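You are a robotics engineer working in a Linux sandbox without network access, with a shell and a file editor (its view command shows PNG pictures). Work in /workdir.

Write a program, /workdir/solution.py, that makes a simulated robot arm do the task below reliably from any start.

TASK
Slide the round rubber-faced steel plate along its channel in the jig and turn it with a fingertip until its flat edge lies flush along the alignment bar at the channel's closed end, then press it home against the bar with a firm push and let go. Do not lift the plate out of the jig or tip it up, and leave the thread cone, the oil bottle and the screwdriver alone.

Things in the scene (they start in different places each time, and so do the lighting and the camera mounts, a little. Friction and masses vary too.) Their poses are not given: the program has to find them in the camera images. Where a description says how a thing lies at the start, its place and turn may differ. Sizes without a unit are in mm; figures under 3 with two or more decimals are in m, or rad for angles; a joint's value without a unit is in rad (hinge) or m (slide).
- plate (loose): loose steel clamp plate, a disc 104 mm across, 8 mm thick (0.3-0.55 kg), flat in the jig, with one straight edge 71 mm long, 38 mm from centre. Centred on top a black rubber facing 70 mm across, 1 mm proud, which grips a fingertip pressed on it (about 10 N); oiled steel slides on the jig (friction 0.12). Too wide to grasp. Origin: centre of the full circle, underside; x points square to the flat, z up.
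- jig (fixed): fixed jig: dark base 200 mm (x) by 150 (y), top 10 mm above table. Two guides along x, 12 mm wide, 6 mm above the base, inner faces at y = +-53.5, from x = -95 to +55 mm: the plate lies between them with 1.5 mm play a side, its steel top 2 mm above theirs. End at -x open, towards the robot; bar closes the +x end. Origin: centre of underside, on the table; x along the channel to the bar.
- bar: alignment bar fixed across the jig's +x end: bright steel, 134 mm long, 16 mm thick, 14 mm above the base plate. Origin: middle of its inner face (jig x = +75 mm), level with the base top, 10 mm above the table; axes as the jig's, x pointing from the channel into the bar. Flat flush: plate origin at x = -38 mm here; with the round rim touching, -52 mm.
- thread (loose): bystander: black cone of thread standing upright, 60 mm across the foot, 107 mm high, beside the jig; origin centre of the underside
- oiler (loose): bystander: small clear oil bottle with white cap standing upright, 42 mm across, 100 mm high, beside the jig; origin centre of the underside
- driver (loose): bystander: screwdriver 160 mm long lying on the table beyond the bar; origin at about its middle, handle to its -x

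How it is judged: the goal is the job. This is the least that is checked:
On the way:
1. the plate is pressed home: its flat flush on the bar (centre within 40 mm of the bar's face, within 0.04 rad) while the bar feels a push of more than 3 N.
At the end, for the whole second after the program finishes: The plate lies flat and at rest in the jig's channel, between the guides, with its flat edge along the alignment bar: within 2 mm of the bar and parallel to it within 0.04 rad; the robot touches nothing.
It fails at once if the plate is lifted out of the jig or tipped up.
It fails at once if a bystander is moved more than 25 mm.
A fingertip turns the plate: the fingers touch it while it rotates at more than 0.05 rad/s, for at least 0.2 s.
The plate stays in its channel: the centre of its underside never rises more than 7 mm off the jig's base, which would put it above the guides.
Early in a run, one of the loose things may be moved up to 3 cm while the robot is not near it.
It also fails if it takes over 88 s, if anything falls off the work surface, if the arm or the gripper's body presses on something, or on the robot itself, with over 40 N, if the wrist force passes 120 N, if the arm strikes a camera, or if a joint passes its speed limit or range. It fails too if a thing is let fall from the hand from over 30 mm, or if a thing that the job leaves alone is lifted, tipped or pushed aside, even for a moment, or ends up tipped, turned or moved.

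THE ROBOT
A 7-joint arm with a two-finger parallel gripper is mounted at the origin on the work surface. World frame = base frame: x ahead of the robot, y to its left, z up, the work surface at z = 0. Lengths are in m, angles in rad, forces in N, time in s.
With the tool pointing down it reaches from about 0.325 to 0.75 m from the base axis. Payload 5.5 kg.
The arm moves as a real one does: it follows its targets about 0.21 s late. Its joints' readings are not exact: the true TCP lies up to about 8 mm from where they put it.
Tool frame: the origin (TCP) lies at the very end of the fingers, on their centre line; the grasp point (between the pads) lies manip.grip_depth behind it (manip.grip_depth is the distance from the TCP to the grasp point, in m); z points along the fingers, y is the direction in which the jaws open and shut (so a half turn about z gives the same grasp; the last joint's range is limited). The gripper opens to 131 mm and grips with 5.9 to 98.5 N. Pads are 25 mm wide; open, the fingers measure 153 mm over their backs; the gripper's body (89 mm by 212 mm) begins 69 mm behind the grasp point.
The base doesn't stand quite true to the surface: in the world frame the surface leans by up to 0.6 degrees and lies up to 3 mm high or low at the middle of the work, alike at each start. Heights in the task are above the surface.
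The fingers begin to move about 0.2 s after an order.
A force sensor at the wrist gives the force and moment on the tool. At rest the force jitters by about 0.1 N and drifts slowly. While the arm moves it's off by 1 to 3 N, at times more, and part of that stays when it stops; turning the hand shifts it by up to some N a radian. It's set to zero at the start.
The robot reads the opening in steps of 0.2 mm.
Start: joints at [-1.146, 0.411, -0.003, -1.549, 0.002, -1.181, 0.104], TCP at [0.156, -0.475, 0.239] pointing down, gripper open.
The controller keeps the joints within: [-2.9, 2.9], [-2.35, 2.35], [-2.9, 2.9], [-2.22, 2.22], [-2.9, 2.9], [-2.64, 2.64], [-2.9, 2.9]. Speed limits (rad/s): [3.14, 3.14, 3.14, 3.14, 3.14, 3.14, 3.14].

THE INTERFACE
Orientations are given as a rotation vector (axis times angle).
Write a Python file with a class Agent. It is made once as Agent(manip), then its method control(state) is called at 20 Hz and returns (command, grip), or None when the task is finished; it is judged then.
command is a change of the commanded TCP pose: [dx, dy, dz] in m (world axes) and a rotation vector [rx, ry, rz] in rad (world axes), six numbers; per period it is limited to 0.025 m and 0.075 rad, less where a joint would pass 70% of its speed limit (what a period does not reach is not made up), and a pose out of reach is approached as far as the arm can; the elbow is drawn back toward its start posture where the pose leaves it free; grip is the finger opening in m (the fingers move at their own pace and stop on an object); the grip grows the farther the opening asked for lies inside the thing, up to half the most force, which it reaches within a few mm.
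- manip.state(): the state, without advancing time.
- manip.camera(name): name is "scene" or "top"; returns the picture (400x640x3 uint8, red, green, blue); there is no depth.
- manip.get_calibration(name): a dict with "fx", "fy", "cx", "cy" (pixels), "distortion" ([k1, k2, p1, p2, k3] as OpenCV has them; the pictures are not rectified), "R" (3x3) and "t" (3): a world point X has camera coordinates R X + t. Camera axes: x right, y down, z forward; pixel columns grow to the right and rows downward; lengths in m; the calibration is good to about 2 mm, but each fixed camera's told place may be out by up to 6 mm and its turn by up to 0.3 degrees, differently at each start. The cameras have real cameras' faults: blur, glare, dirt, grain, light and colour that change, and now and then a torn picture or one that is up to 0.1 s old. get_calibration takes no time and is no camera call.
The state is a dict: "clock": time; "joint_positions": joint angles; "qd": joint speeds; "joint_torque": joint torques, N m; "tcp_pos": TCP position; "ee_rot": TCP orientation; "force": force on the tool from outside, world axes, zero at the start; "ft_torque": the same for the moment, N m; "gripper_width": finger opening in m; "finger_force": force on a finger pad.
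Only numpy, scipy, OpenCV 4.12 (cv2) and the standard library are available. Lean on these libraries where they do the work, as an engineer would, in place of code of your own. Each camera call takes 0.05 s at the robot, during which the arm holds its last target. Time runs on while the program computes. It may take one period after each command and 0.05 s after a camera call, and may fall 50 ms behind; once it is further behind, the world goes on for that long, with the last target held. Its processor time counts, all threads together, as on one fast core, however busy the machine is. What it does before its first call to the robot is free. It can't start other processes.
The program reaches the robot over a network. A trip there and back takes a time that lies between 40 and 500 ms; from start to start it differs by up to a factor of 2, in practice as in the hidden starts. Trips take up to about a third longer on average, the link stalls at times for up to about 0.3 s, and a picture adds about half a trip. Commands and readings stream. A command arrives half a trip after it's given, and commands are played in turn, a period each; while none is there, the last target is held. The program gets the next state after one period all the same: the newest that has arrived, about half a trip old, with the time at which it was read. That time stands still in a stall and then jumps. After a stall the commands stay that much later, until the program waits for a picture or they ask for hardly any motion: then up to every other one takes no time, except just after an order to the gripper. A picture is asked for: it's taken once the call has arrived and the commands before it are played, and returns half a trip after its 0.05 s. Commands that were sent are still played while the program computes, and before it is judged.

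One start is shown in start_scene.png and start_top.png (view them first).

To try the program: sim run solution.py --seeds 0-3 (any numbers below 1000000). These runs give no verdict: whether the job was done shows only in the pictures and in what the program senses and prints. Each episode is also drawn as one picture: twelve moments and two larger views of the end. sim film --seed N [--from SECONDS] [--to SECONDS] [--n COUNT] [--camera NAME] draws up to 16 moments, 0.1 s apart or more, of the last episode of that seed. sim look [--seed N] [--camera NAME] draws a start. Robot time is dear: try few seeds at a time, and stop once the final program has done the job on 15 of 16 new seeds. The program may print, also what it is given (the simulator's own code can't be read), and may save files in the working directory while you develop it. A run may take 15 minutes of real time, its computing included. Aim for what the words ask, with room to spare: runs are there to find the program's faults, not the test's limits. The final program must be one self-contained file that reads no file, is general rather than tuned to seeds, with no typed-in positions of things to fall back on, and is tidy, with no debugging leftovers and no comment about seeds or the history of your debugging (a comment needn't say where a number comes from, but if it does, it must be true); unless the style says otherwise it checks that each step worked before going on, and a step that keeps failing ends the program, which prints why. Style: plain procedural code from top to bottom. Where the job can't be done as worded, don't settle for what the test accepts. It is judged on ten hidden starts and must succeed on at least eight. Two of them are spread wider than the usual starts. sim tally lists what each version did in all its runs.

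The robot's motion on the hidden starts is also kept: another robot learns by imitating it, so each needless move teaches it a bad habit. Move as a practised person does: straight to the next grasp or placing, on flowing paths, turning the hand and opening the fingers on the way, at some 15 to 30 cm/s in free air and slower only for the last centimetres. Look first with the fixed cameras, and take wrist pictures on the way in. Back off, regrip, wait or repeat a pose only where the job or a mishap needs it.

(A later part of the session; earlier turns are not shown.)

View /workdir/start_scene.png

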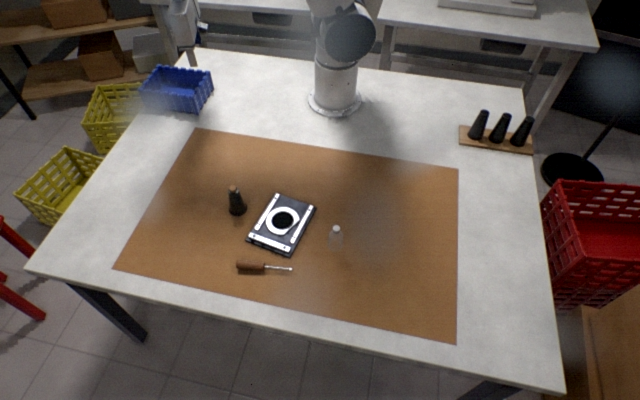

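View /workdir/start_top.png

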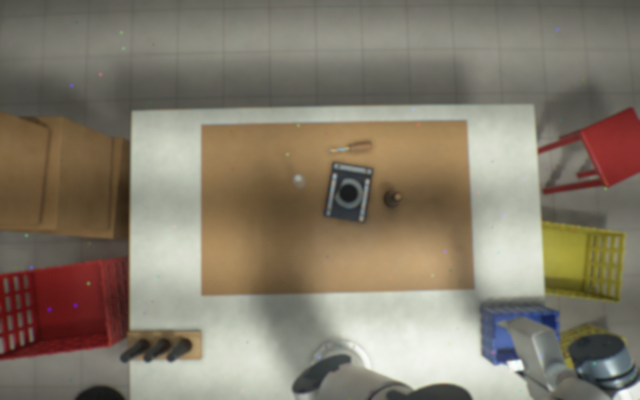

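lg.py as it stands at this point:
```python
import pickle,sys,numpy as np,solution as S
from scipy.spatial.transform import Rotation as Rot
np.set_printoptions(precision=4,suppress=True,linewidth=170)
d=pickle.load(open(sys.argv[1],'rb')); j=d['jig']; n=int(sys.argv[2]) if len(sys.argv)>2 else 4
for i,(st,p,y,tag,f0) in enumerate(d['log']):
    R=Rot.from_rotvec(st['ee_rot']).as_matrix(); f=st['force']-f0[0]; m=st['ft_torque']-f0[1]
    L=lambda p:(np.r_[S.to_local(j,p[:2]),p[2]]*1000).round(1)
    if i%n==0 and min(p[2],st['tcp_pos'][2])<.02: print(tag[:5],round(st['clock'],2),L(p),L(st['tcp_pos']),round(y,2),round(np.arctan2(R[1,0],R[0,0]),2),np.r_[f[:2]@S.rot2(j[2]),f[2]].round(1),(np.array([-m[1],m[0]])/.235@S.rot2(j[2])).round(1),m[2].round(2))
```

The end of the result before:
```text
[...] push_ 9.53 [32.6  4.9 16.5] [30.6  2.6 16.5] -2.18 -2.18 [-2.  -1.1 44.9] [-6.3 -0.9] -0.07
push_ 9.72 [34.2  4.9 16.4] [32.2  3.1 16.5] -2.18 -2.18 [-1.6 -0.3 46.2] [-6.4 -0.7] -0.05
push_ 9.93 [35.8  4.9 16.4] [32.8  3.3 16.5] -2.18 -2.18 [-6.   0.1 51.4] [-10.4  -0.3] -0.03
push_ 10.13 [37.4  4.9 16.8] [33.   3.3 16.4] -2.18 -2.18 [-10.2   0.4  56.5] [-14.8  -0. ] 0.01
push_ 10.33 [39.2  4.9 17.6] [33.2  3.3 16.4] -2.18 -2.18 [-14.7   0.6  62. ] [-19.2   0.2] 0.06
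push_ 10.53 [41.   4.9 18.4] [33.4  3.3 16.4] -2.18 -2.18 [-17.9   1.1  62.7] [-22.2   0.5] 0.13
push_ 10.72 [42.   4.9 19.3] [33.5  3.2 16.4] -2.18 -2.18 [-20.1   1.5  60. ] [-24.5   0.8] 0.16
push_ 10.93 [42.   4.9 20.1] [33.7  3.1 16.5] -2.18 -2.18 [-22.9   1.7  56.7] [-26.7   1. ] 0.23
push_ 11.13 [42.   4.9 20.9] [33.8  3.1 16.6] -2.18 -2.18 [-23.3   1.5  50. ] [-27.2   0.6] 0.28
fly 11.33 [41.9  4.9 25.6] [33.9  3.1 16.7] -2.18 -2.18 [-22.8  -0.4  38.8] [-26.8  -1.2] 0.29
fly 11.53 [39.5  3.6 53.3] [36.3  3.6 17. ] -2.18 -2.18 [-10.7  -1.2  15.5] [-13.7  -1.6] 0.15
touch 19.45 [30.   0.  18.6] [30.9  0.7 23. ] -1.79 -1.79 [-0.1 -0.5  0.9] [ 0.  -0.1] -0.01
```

```bash
cd /workdir; cat > jl.py <<'E'
import pickle,sys,numpy as np,solution as S
from scipy.spatial.transform import Rotation as Rot
np.set_printoptions(precision=1,suppress=True,linewidth=200)
d=pickle.load(open(sys.argv[1],'rb')); j=d['jig']; q0=None
for i,(st,p,y,tag,f0) in enumerate(d['log']):
    if not float(sys.argv[2])<st['clock']<float(sys.argv[3]) or i%3: continue
    if q0 is None: q0=st['joint_positions']; print(q0.round(2).tolist())
    R=Rot.from_rotvec(st['ee_rot']).as_matrix(); f=st['force']-f0[0]
    print(tag[:4],'%.2f'%st['clock'],(st['joint_positions']-q0)*1e3,R[:2,2]@S.rot2(j[2])*1e3,st['joint_torque'],'%.0f'%f[2])
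E
python3 jl.py data/r19994609.pkl 4.8 10.5; python3 jl.py data/r20000161.pkl 5.4 11; python3 lg.py data/r20007982.pkl 3 | sed -n '48,100p'
```

```text
[0.08, 0.63, 0.07, -1.97, -0.08, -0.54, 0.73]
touc 4.86 [0. 0. 0. 0. 0. 0. 0.] [ 0.5 -0.2] [ 10.8 -36.7 -19.6  20.6   2.7   2.2  -0.7] -0
touc 5.02 [ 6.7  6.2 -8.9  3.9  9.6  2.7 -8.7] [ 0.2 -0.1] [ 10.8 -36.8 -19.8  20.5   2.7   2.2  -0.7] -0
touc 5.17 [ 12.5  11.3 -16.8   7.4  18.3   4.5 -16.6] [0.1 0. ] [ 10.8 -36.6 -20.   20.4   2.7   2.2  -0.7] -0
turn 5.32 [ 18.1  15.2 -24.5  11.4  26.4   5.3 -24.2] [ 0.6 -0.2] [ 10.5 -32.7 -19.3  19.3   2.9   2.7  -0.7] 12
turn 5.47 [ 23.3  18.4 -32.1  15.7  33.7   6.2 -31.4] [ 2.4 -0.9] [ 10.5 -27.9 -18.2  17.6   3.2   3.   -0.7] 23
turn 5.62 [ 28.1  21.2 -39.   20.2  41.    6.2 -37.3] [ 3.9 -1.2] [ 11.  -24.5 -17.8  18.8   3.5   1.4  -0.6] 26
turn 5.77 [ 33.8  26.5 -47.4  30.7  50.9   4.8 -35.5] [ 7.5 -1.1] [ 12.7 -25.6 -18.9  18.5   3.9  -1.5   0.8] 24
turn 5.91 [ 42.9  34.1 -60.   45.4  66.1  -2.3 -11.4] [ 7.3 -1. ] [ 12.7 -26.4 -19.6  18.6   3.9  -1.4   0.9] 23
turn 6.07 [ 57.1  45.  -80.   65.7  90.  -11.6  38.7] [ 7.3 -0.9] [ 12.5 -27.6 -20.2  18.7   4.   -1.6   0.9] 22
turn 6.21 [  72.8   56.7 -102.3   86.2  116.6  -21.3  102.9] [ 7.1 -0.9] [ 12.2 -28.7 -20.7  18.8   3.9  -1.7   1. ] 21
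turn 6.37 [  92.6   71.4 -131.   111.   150.6  -33.2  193.4] [ 6.8 -0.9] [ 11.8 -30.  -21.1  19.    3.9  -1.7   1. ] 19
turn 6.52 [ 112.4   86.6 -160.5  135.6  185.6  -45.5  294.4] [ 6.5 -1. ] [ 11.5 -31.1 -21.5  19.1   3.8  -1.7   1. ] 18
turn 6.66 [ 131.3  101.8 -189.3  159.2  219.7  -57.8  400.4] [ 6.3 -0.9] [ 11.  -32.1 -22.   19.2   3.7  -1.7   1. ] 18
turn 6.82 [ 151.7  119.2 -221.4  185.4  257.7  -72.1  527.6] [ 6.  -0.9] [ 10.5 -33.2 -22.6  19.2   3.6  -1.7   1. ] 18
turn 6.97 [ 169.7  135.6 -250.5  209.5  292.3  -85.7  653.1] [ 5.8 -0.7] [ 10.  -34.2 -23.   19.1   3.4  -1.6   1. ] 19
turn 7.12 [ 185.9  151.5 -277.7  232.3  324.2  -99.2  780. ] [ 5.7 -0.7] [  9.6 -35.3 -23.3  19.2   3.3  -1.5   1. ] 18
turn 7.26 [ 198.9  165.6 -300.7  252.4  350.9 -111.3  897.8] [ 5.6 -0.7] [  9.5 -36.4 -23.4  19.1   3.1  -1.5   1. ] 18
turn 7.42 [ 210.7  179.8 -322.3  272.6  375.7 -124.  1022.9] [ 5.3 -0.8] [  9.3 -37.7 -23.3  19.2   3.   -1.4   1. ] 18
turn 7.57 [ 218.5  190.4 -336.9  288.2  392.4 -133.7 1119.8] [ 5.2 -0.8] [  8.6 -40.2 -23.   18.4   2.8  -1.3   0.9] 19
turn 7.72 [ 222.8  197.5 -345.9  299.4  402.5 -141.  1197.1] [ 5.  -0.6] [  9.4 -38.1 -23.8  19.6   2.8  -1.4   0.9] 19
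push 7.87 [ 225.5  204.  -351.7  311.   408.7 -148.1 1273.4] [ 4.8 -0.5] [  8.6 -40.1 -23.4  19.3   2.6  -1.2   0.9] 20
push 8.02 [ 225.6  208.3 -352.7  320.5  409.3 -153.5 1335.7] [ 5.  -0.3] [  0.2 -41.5 -18.1  19.2  -0.   -1.2   0.8] 19
push 8.17 [ 225.3  210.  -351.7  326.   406.7 -156.5 1376.6] [ 5.2 -0.8] [-15.9 -46.1   4.3  20.7  -5.9  -1.3   0.7] 9
push 8.31 [ 220.4  209.5 -342.6  329.4  393.3 -158.7 1398.5] [ 3.5 -1.8] [-14.1 -61.7   1.6  19.8  -5.2  -0.8   0.7] 20
push 8.47 [ 213.4  208.5 -330.8  332.7  377.4 -160.7 1415.4] [ 1.8 -2.5] [-14.8 -82.1   3.7  17.2  -5.1   0.3   0.7] 39
push 8.62 [ 207.   206.6 -319.5  334.5  362.6 -161.4 1428.7] [ 1.2 -3.2] [-15.  -82.7   4.9  15.7  -4.8   0.9   0.7] 47
push 8.77 [ 201.   203.8 -308.6  334.4  348.2 -161.1 1441.5] [ 0.8 -3.9] [-13.3 -83.    5.8  15.2  -4.3   1.4   0.7] 45
push 8.92 [ 196.3  201.3 -298.6  334.2  334.2 -160.7 1454.5] [ 0.5 -5.2] [-11.5 -84.7   7.5  13.   -3.5   2.2   0.7] 42
push 9.07 [ 192.6  199.1 -289.2  334.2  321.1 -160.2 1467.5] [ 0.5 -6.3] [-10.1 -86.3   8.9  10.4  -2.9   3.1   0.7] 38
push 9.22 [ 189.1  196.7 -280.   333.7  309.2 -161.  1479.8] [-0.8 -6.8] [-10.2 -86.7  10.    8.3  -2.6   3.7   0.7] 40
push 9.37 [ 184.5  194.3 -270.8  333.1  298.2 -162.2 1490.6] [-2.4 -6.6] [-10.1 -86.3  10.4   6.7  -2.7   4.2   0.6] 43
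push 9.52 [ 179.2  192.  -261.8  332.4  287.9 -163.7 1500.2] [-4.2 -6.2] [-10.5 -85.6  10.7   5.8  -3.1   4.4   0.5] 47
push 9.66 [ 173.8  189.8 -253.6  331.3  278.6 -164.8 1508.1] [-6.  -5.8] [-10.9 -84.   10.9   7.9  -3.4   4.6   0.5] 52
push 9.82 [ 168.   187.4 -244.7  330.6  268.4 -167.  1516.4] [-8.4 -5.4] [-11.  -84.7  10.7   9.1  -3.6   5.5   0.4] 52
push 9.97 [ 162.9  185.4 -236.8  330.1  259.1 -169.1 1524.4] [-10.6  -5.2] [-10.9 -86.6  10.5  10.6  -3.8   5.9   0.4] 48
push 10.12 [ 158.1  183.5 -228.9  329.9  250.3 -170.8 1532. ] [-11.9  -4.8] [-10.9 -88.6   9.9  12.7  -4.1   5.8   0.4] 44
push 10.27 [ 153.5  181.7 -221.2  329.9  241.9 -171.6 1538.9] [-12.3  -4.4] [-10.9 -90.9   8.9  14.7  -4.3   5.2   0.4] 39
push 10.42 [ 149.4  179.9 -213.1  330.9  234.2 -168.8 1544.1] [-8.  -3.6] [-11.2 -95.5   5.9  11.3  -4.5   4.3   0.6] 24
[-0.06, 0.86, 0.13, -1.43, -0.13, -0.86, 1.36]
touc 5.41 [0. 0. 0. 0. 0. 0. 0.] [ 0.6 -0.5] [ 10.8 -56.6 -20.1  26.2   2.2   2.2  -0.7] 0
touc 5.56 [ 1.6  2.5 -2.8  0.9  2.7  1.9 -1.8] [ 0.3 -0.2] [ 10.7 -56.4 -20.1  26.1   2.2   2.2  -0.7] 1
touc 5.71 [ 3.2  4.9 -5.3  1.7  5.1  3.7 -3.5] [ 0.2 -0.1] [ 10.7 -56.5 -20.2  26.1   2.2   2.2  -0.7] 0
turn 5.86 [ 4.7  6.7 -7.9  3.   7.   4.8 -5.1] [ 0.6 -0.1] [ 10.4 -53.3 -19.8  25.1   2.3   2.6  -0.7] 6
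turn 6.01 [  6.1   7.9 -10.5   4.7   8.5   6.2  -6.5] [2.3 0. ] [ 10.4 -49.4 -19.2  23.5   2.6   2.9  -0.7] 13
turn 6.16 [  7.3   8.8 -12.6   6.2  10.1   6.6  -8.3] [3.1 0.1] [  9.6 -48.3 -18.4  23.2   2.6   2.7  -0.7] 15
turn 6.31 [  7.3   9.5 -13.    7.7  10.2   6.7 -17.9] [3.9 0.4] [  0.8 -49.4 -11.9  22.9   0.8   1.8  -0.8] 14
turn 6.46 [  7.1   9.6 -12.7   8.1   9.9   7.1 -44.8] [4.5 0.8] [-15.3 -54.9  10.2  21.1  -5.7   0.9  -0.9] 13
turn 6.61 [  1.1   9.4  -4.    8.2  -0.8   6.7 -91.3] [6.2 0.2] [-13.1 -69.8   8.8  13.2  -4.7   0.2  -0.9] 17
turn 6.76 [  -8.6    8.9   10.3    8.4  -16.     6.5 -156. ] [8.7 0.8] [-12.6 -91.7  10.2   3.2  -4.2  -0.3  -1. ] 26
turn 6.91 [ -20.7    6.5   28.1    4.5  -35.     6.8 -237.3] [10.6  0.7] [-12.1 -94.1  11.4   0.9  -3.6  -0.6  -1.1] 34
turn 7.06 [ -34.7    2.2   49.2   -2.9  -55.7    6.9 -334. ] [11.1  1. ] [-11.6 -93.3  11.8   1.   -3.5  -1.1  -1.1] 33
turn 7.21 [ -50.3   -2.5   72.4  -11.6  -78.2    6.9 -443.2] [11.5  1.2] [-11.2 -93.1  12.3   1.   -3.4  -1.9  -1.1] 33
turn 7.36 [ -66.8   -7.3   97.2  -21.  -101.6    6.2 -562.9] [11.4  1.5] [-11.1 -93.1  12.3   0.9  -3.4  -1.9  -1.1] 32
turn 7.50 [ -82.9  -11.8  121.4  -30.2 -123.8    5.2 -683.6] [11.2  1.9] [-11.2 -93.   12.1   0.9  -3.5  -2.   -1.1] 31
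turn 7.66 [-101.1  -16.6  148.5  -40.6 -148.3    3.8 -824.9] [10.8  2.5] [-11.3 -93.   11.8   1.   -3.7  -2.2  -1.1] 30
turn 7.81 [-118.   -20.7  173.8  -50.  -170.6    2.  -962.5] [10.4  3.1] [-11.4 -93.1  11.5   1.1  -3.9  -2.3  -1.1] 29
turn 7.96 [ -134.1   -24.1   197.7   -58.7  -191.7    -0.3 -1101.2] [9.9 3.5] [-11.4 -93.2  11.2   1.3  -4.1  -2.4  -1.1] 29
turn 8.11 [ -149.    -26.9   219.9   -66.3  -211.1    -2.8 -1238.7] [9.6 3.7] [-11.5 -93.   11.    1.3  -4.1  -2.4  -1.1] 30
turn 8.26 [ -162.3   -28.9   239.5   -72.7  -228.3    -5.4 -1372.9] [9.3 3.9] [-11.4 -92.7  10.9   1.3  -4.1  -2.4  -1.1] 29
turn 8.40 [ -173.2   -30.2   255.5   -77.4  -242.1    -8.  -1494.4] [9.1 4. ] [-11.2 -92.5  10.8   1.4  -4.1  -2.3  -1.1] 31
turn 8.56 [ -183.    -31.    269.7   -80.9  -254.4   -10.9 -1621.6] [8.8 4. ] [-11.1 -92.3  10.6   1.5  -4.1  -2.2  -1. ] 30
turn 8.71 [ -189.7   -31.1   279.3   -82.4  -262.6   -13.4 -1731.3] [8.6 3.9] [-10.9 -91.1  10.5   1.6  -4.1  -2.1  -1. ] 31
turn 8.86 [ -193.5   -31.    284.7   -82.6  -267.    -15.5 -1828. ] [8.3 3.7] [-10.6 -85.1  10.3   5.   -4.1  -2.2  -1. ] 27
turn 9.01 [ -194.2   -30.9   285.8   -82.5  -267.8   -16.8 -1909. ] [7.6 3.2] [ -7.4 -74.5   7.2  14.9  -3.2  -2.6  -0.9] 27
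push 9.16 [ -194.    -30.4   285.9   -80.9  -267.3   -18.7 -1972.3] [6.8 2.9] [ 11.8 -58.8 -13.2  20.8   2.6  -2.2  -0.8] 20
push 9.31 [ -190.1   -29.1   279.2   -75.4  -259.5   -20.  -2015.3] [6.2 3.7] [ 12.3 -47.2 -16.2  24.9   2.3  -2.4  -0.8] 7
push 9.45 [ -181.8   -25.    266.6   -64.4  -247.9   -22.8 -2039. ] [5.3 3.4] [ 10.1 -50.1 -16.3  24.8   2.1  -2.1  -0.7] 8
push 9.61 [ -172.3   -19.1   251.7   -49.   -234.6   -26.8 -2056.6] [5.1 3.2] [ 10.  -51.3 -16.2  24.6   2.1  -2.   -0.7] 8
push 9.76 [ -164.3   -13.9   238.9   -35.7  -223.2   -30.2 -2068.9] [5.1 3.1] [ 10.2 -51.6 -16.6  24.7   2.2  -2.   -0.7] 8
push 9.90 [ -157.     -9.2   227.2   -23.9  -212.5   -33.2 -2079.4] [5.1 3.1] [ 10.2 -52.  -16.7  24.7   2.1  -2.   -0.7] 8
push 10.06 [ -148.8    -4.    214.    -11.1  -200.7   -36.3 -2090.7] [5.1 3.1] [ 10.  -52.3 -16.8  24.6   2.1  -2.   -0.7] 8
push 10.21 [ -141.4     0.6   202.1     0.1  -189.8   -38.9 -2100.7] [5.2 3.1] [  9.9 -52.2 -17.   24.6   2.1  -1.9  -0.7] 9
push 10.36 [ -134.5     5.    190.7    10.7  -179.6   -41.4 -2110.1] [5.2 3. ] [  9.9 -52.1 -17.1  24.6   2.1  -1.9  -0.7] 9
push 10.51 [ -128.1     9.3   180.1    20.9  -169.9   -43.9 -2119. ] [5.3 3. ] [  9.9 -52.  -17.2  24.5   2.2  -1.9  -0.7] 10
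push 10.66 [ -122.1    13.5   170.2    30.8  -160.9   -46.5 -2127.3] [5.5 3. ] [  9.9 -51.9 -17.4  24.5   2.2  -1.8  -0.7] 11
push 10.81 [ -116.7    17.7   161.     40.3  -152.4   -49.1 -2135.1] [5.6 3. ] [  9.9 -51.8 -17.5  24.4   2.2  -1.8  -0.7] 11
push 10.95 [ -111.9    21.5   152.8    49.1  -144.9   -51.7 -2142. ] [5.7 2.9] [  9.9 -51.7 -17.6  24.3   2.2  -1.8  -0.7] 12
touch 13.68 [32.4  1.7 17.6] [32.6  1.7 20.4] -2.51 -2.51 [-0.5  0.1  0.1] [-0.  0.] 0.01
touch 13.83 [32.4  1.7 16.5] [32.5  1.6 18.8] -2.51 -2.51 [ 0.3 -0.1  0.1] [0. 0.] -0.0
touch 13.98 [32.4  1.7 15.5] [32.4  1.6 17.6] -2.51 -2.51 [-0.   0.   0.4] [-0. -0.] 0.01
touch 14.13 [32.4  1.7 15.1] [32.4  1.6 16.6] -2.51 -2.51 [-0.4  0.2  4.2] [-0.9  0.3] 0.0
push_ 14.28 [33.2  1.7 15. ] [32.6  1.6 16.4] -2.51 -2.51 [-3.  -0.  13.9] [-4.1  0.7] 0.02
push_ 14.43 [34.7  1.7 15.2] [32.7  1.6 16.2] -2.51 -2.51 [-4.5  0.2 20.9] [-6.  1.] 0.01
push_ 14.58 [36.6  1.7 15.8] [32.8  1.6 16.2] -2.51 -2.51 [-6.7  0.6 25.6] [-8.3  1.4] -0.02
push_ 14.73 [38.5  1.7 16.4] [33.   1.5 16.1] -2.51 -2.51 [-9.9  1.7 31.8] [-11.6   2.4] -0.06
push_ 14.88 [40.4  1.7 17. ] [33.1  1.5 16.1] -2.51 -2.51 [-11.2   3.1  31.6] [-12.9   3.6] -0.11
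push_ 15.03 [41.7  1.7 17.7] [33.3  1.4 16.1] -2.51 -2.51 [-14.7   3.1  32.7] [-16.3   4. ] -0.18
push_ 15.18 [41.7  1.7 18.3] [33.5  1.2 16.1] -2.51 -2.51 [-17.8   3.3  31.3] [-19.2   4.2] -0.25
push_ 15.33 [41.7  1.7 18.9] [33.6  1.1 16.1] -2.51 -2.51 [-19.3   3.7  29.3] [-20.9   4.4] -0.29
push_ 15.48 [41.7  1.7 19.5] [33.6  1.1 16.2] -2.51 -2.51 [-19.7   4.   29.3] [-20.8   4.6] -0.31
fly 15.63 [41.7  1.7 21.1] [33.6  1.1 16.1] -2.51 -2.51 [-19.3   4.4  30.2] [-20.5   5. ] -0.31
fly 15.78 [41.1  1.5 35.8] [33.6  1.1 16.1] -2.51 -2.51 [-18.9   4.7  31.2] [-20.1   5.3] -0.31
fly 15.93 [37.4 -0.1 62. ] [33.6  0.9 16.2] -2.51 -2.51 [-13.4   4.5  22.1] [-14.3   4.8] -0.29
touch 18.24 [33.8  0.2 19. ] [34.6  0.6 23.5] -2.51 -2.51 [ 0.3 -0.7 -0.6] [-0.1 -0. ] 0.0
touch 18.39 [33.8  0.2 17.9] [34.2  0.3 21. ] -2.51 -2.51 [-0.1 -0.4  0. ] [-0. -0.] -0.0
touch 18.54 [33.8  0.2 16.9] [33.9  0.2 19.3] -2.51 -2.51 [-0.3 -0.   0.1] [-0. -0.] -0.0
touch 18.69 [33.8  0.2 15.8] [33.8  0.1 18. ] -2.51 -2.51 [-0.6 -0.1  0.2] [-0.  0.] 0.0
touch 18.84 [33.8  0.2 14.8] [33.7  0.1 16.9] -2.51 -2.51 [-0.1  0.2 -0.1] [-0. -0.] 0.0
push_ 18.99 [34.2  0.2 15. ] [33.8  0.1 16.5] -2.51 -2.51 [-2.4  0.2 11.9] [-3.3  0.6] 0.02
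push_ 19.14 [35.4  0.2 15. ] [34.   0.1 16.3] -2.51 -2.51 [-4.3  0.3 19.5] [-5.7  0.9] 0.02
push_ 19.29 [37.3  0.2 15.6] [34.1  0.1 16.2] -2.51 -2.51 [-5.3  0.7 23.6] [-7.   1.4] -0.0
push_ 19.44 [39.2  0.2 16.3] [34.2  0.  16.1] -2.51 -2.51 [-8.1  2.  32.2] [-9.5  2.8] -0.03
push_ 19.59 [41.1  0.2 16.9] [34.4 -0.1 16.1] -2.51 -2.51 [-10.9   2.9  34.3] [-12.5   3.5] -0.09
push_ 19.74 [43.   0.2 17.5] [34.5 -0.1 16.1] -2.51 -2.51 [-14.2   3.1  33.4] [-15.5   3.7] -0.16
push_ 19.89 [43.   0.2 18.1] [34.7 -0.3 16.1] -2.51 -2.51 [-17.2   3.7  32.7] [-18.5   4. ] -0.23
push_ 20.04 [43.   0.2 18.8] [34.9 -0.4 16.2] -2.51 -2.51 [-19.5   4.2  30.9] [-21.    4.2] -0.3
push_ 20.19 [43.   0.2 19.4] [35.  -0.4 16.2] -2.51 -2.51 [-19.5   4.1  26.7] [-20.5   4.2] -0.31
push_ 20.33 [43.   0.2 20. ] [36.8 -0.4 16.3] -2.51 -2.51 [-9.5  3.1 13.6] [-10.1   3.5] -0.1
fly 20.49 [42.8  0.1 29.3] [39.7 -1.5 16.7] -2.51 -2.51 [-0.2 -0.5  0.3] [-0.  -0.1] 0.0
fly 20.63 [40.5 -0.9 52.5] [41.5 -0.7 17.4] -2.51 -2.51 [-0.1 -0.1  0.2] [0. 0.] 0.0
touch 27.26 [30. -0. 19.] [30.9  0.4 23.5] -1.99 -1.99 [ 0.  -0.6  0.3] [-0.  -0.1] 0.0
touch 27.41 [30.  -0.  17.9] [30.4  0.1 21. ] -1.99 -1.99 [ 0.  -0.2 -0.1] [-0.  0.] 0.0
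touch 27.56 [30.  -0.  16.9] [30.1 -0.  19.3] -1.99 -1.99 [-0.  -0.5  0.2] [ 0. -0.] -0.0
touch 27.71 [30.  -0.  15.8] [30.  -0.1 18. ] -1.99 -1.99 [ 0.3 -0.4 -0.1] [0. 0.] 0.0
touch 27.86 [30.  -0.  14.8] [29.9 -0.1 16.9] -1.99 -1.99 [ 0.4 -0.2  0.3] [0. 0.] -0.0
test 28.01 [30.3 -0.  15.2] [30.  -0.1 16.5] -1.99 -1.99 [-2.7  0.2 11.8] [-3.6  0.4] -0.01
test 28.16 [30.7  0.  15.3] [30.  -0.1 16.3] -1.99 -1.99 [-5.   0.2 20. ] [-6.3  0.5] -0.0
test 28.31 [31.1 -0.  15.4] [30.  -0.2 16.3] -1.99 -1.99 [-5.6  0.5 22. ] [-7.1  0.7] -0.02
test 28.46 [31.5 -0.  15.6] [30.  -0.2 16.2] -1.99 -1.99 [-6.6  0.8 24.2] [-8.   1.1] -0.01
test 28.61 [31.9  0.  15.7] [30.  -0.2 16.2] -1.99 -1.99 [-7.6  1.1 26.2] [-9.   1.5] -0.01
test 28.76 [32.3 -0.  15.8] [30.  -0.2 16.2] -1.99 -1.99 [-8.5  1.6 28.2] [-10.    1.9] -0.02
test 28.91 [32.7 -0.  15.9] [30.  -0.2 16.2] -1.99 -1.99 [-9.5  1.8 30.3] [-11.    2.2] -0.02
test 29.06 [33.1  0.  16. ] [30.  -0.2 16.1] -1.99 -1.99 [-9.1  2.6 31.1] [-10.6   3. ] -0.02
test 29.21 [33.5 -0.  16.2] [30.  -0.2 16.2] -1.99 -1.99 [-10.1   2.9  30.7] [-11.3   3.1] -0.02
test 29.36 [33.9 -0.  16.3] [30.1 -0.2 16.2] -1.99 -1.99 [-10.8   3.   30.6] [-12.    3.3] -0.03
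test 29.51 [34.   0.  16.5] [30.1 -0.2 16.2] -1.99 -1.99 [-11.6   3.   30.5] [-12.8   3.4] -0.03
test 29.66 [34.   0.  16.7] [30.1 -0.2 16.2] -1.99 -1.99 [-12.4   3.1  30.4] [-13.5   3.5] -0.03
test 29.81 [34.   0.  16.9] [30.1 -0.2 16.2] -1.99 -1.99 [-12.6   3.1  29.6] [-13.6   3.5] -0.03
test 29.96 [34.   0.  17.1] [30.1 -0.2 16.2] -1.99 -1.99 [-12.3   3.2  29.3] [-13.3   3.6] -0.03
test 30.11 [34.   0.  17.3] [30.1 -0.2 16.2] -1.99 -1.99 [-12.1   3.3  29. ] [-13.1   3.7] -0.03
```

```bash
cd /workdir; cat > slip.py <<'E'

def do_job(manip):
    global FINGER_GAP
    state = yield
    arm = SimpleNamespace(manip=manip, state=state, pos=np.array(START_TARGET), yaw=-1.253)
    world = survey(arm); plan=plan_turn(arm,world); P=REC['P']
    y0=plan.yaw; turn=plan.turn
    for gap,sg in ((.022,1),(.022,-1),(.034,1),(.034,-1),(.012,1)):
        FINGER_GAP=gap; before=np.array(P[-2:]); c=to_world(world.jig,before.mean(0)[:2]); y=y0+(sg<0)*turn
        yield from fly(arm,look_pose(c),y)
        yield from fly(arm,np.r_[c,.027],y,via=np.r_[c,.09])
        yield from touch_down(arm)
        yield from turn_and_slide(arm,world.jig,-.02-before[0,0],sg*turn)
        for _ in range(10): yield from step_pressing(arm,world.jig,0,0)
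        yield from fly(arm,look_pose(c),arm.yaw,via=np.r_[arm.pos[:2],.09])
        yield from fly(arm,np.array([.38,-.25,.2]),arm.yaw)
        for _ in range(4): yield from step(arm,arm.pos,arm.yaw)
        for n in('scene','top'): fit_view(take_view(arm,n),REC['J'][n=='top'],True)
        print('TRIAL',gap,round(sg*turn,3),'slip',sg*np.sign(turn)*wrap(sg*turn-(np.array(P[-2:])-before)[:,2]))
E
cat solution.py rec.py slip.py > x.py; sim run x.py --seeds 3,4 | tee out.txt | grep -v ' by '
```

```text
seed 3: ran (48.58 s, 0.25 s of it while the program computed)
  peaks (forces smoothed over 0.04 s; joint_speed as a share of its limit): {'wrist_N': 62.48, 'joint_speed': 0.28}
  printed:
      fit [0.4873 0.0044 0.0843] [-0.031   0.0001  1.7372] 0.28
      fit [0.4843 0.0009 0.0813] [-0.0306  0.0006  1.7374] 0.24
      plan {'cost': 4.203, 'gap': 0.029, 'yaw': -0.533, 'turn': -1.737, 'strokes': 1.0, 'x_end': 0.018}
      fit [0.4873 0.0044 0.0843] [-0.0138 -0.0015  0.2123] 0.24
      fit [0.4843 0.0009 0.0813] [-0.0129 -0.0014  0.1865] 0.24
    TRIAL 0.022 -1.737 slip [0.2123 0.1863]
      fit [0.4873 0.0044 0.0843] [-0.0279  0.001   1.9072] 0.27
      fit [0.4843 0.0009 0.0813] [-0.0273  0.0016  1.9041] 0.25
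    TRIAL 0.022 1.737 slip [0.0422 0.0195]
      fit [0.4873 0.0044 0.0843] [-0.015  -0.0013  0.2934] 0.26
      fit [0.4843 0.0009 0.0813] [-0.0137 -0.0011  0.2802] 0.24
    TRIAL 0.034 -1.737 slip [0.1234 0.1132]
      fit [0.4873 0.0044 0.0843] [-0.0271  0.0021  1.9886] 0.27
      fit [0.4843 0.0009 0.0813] [-0.0269  0.0025  1.9778] 0.24
    TRIAL 0.034 1.737 slip [0.042  0.0396]
      fit [0.4873 0.0044 0.0843] [-0.0163 -0.0014  0.3303] 0.27
      fit [0.4843 0.0009 0.0813] [-0.0144 -0.0011  0.3446] 0.24
    TRIAL 0.012 -1.737 slip [0.0789 0.104 ]
    done: the plate is home
    data/r20113037.pkl
seed 4: ran (49.2 s, 0.27 s of it while the program computed)
  peaks (forces smoothed over 0.04 s; joint_speed as a share of its limit): {'wrist_N': 55.48, 'joint_speed': 0.28}
  printed:
      fit [ 0.5123  0.0018 -0.4096] [-0.0089  0.0009  1.7929] 0.31
      fit [ 0.5132  0.0036 -0.426 ] [-0.0083  0.      1.7942] 0.21
      plan {'cost': 4.2, 'gap': 0.03, 'yaw': -0.693, 'turn': -1.793, 'strokes': 1.0, 'x_end': 0.018}
      fit [ 0.5123  0.0018 -0.4096] [-0.0148 -0.0001  0.4118] 0.38
      fit [ 0.5132  0.0036 -0.426 ] [-0.0151 -0.0017  0.398 ] 0.24
    TRIAL 0.022 -1.793 slip [0.4118 0.3967]
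      fit [ 0.5123  0.0018 -0.4096] [-0.0344 -0.0001  2.1982] 0.38
      fit [ 0.5132  0.0036 -0.426 ] [-0.0342 -0.0015  2.1827] 0.24
    TRIAL 0.022 1.793 slip [0.0065 0.0083]
      fit [ 0.5123  0.0018 -0.4096] [-0.0166  0.0001  0.7586] 0.37
      fit [ 0.5132  0.0036 -0.426 ] [-0.0165 -0.0016  0.7433] 0.25
    TRIAL 0.034 -1.793 slip [0.3533 0.3535]
      fit [ 0.5123  0.0018 -0.4096] [-0.0337  0.0004  2.4318] 0.38
      fit [ 0.5132  0.0036 -0.426 ] [-0.0335 -0.001   2.5053] 0.23
    TRIAL 0.034 1.793 slip [0.1198 0.0309]
      fit [ 0.5123  0.0018 -0.4096] [-0.0162  0.0007  1.2885] 0.37
      fit [ 0.5132  0.0036 -0.426 ] [-0.0164 -0.0015  1.2715] 0.25
    TRIAL 0.012 -1.793 slip [0.6496 0.5592]
    done: the plate is home
    data/r20114005.pkl
seed 3 drawn, picture: /workdir/pics/film_25_3.png
seed 4 drawn, picture: /workdir/pics/film_25_4.png
2 run
```

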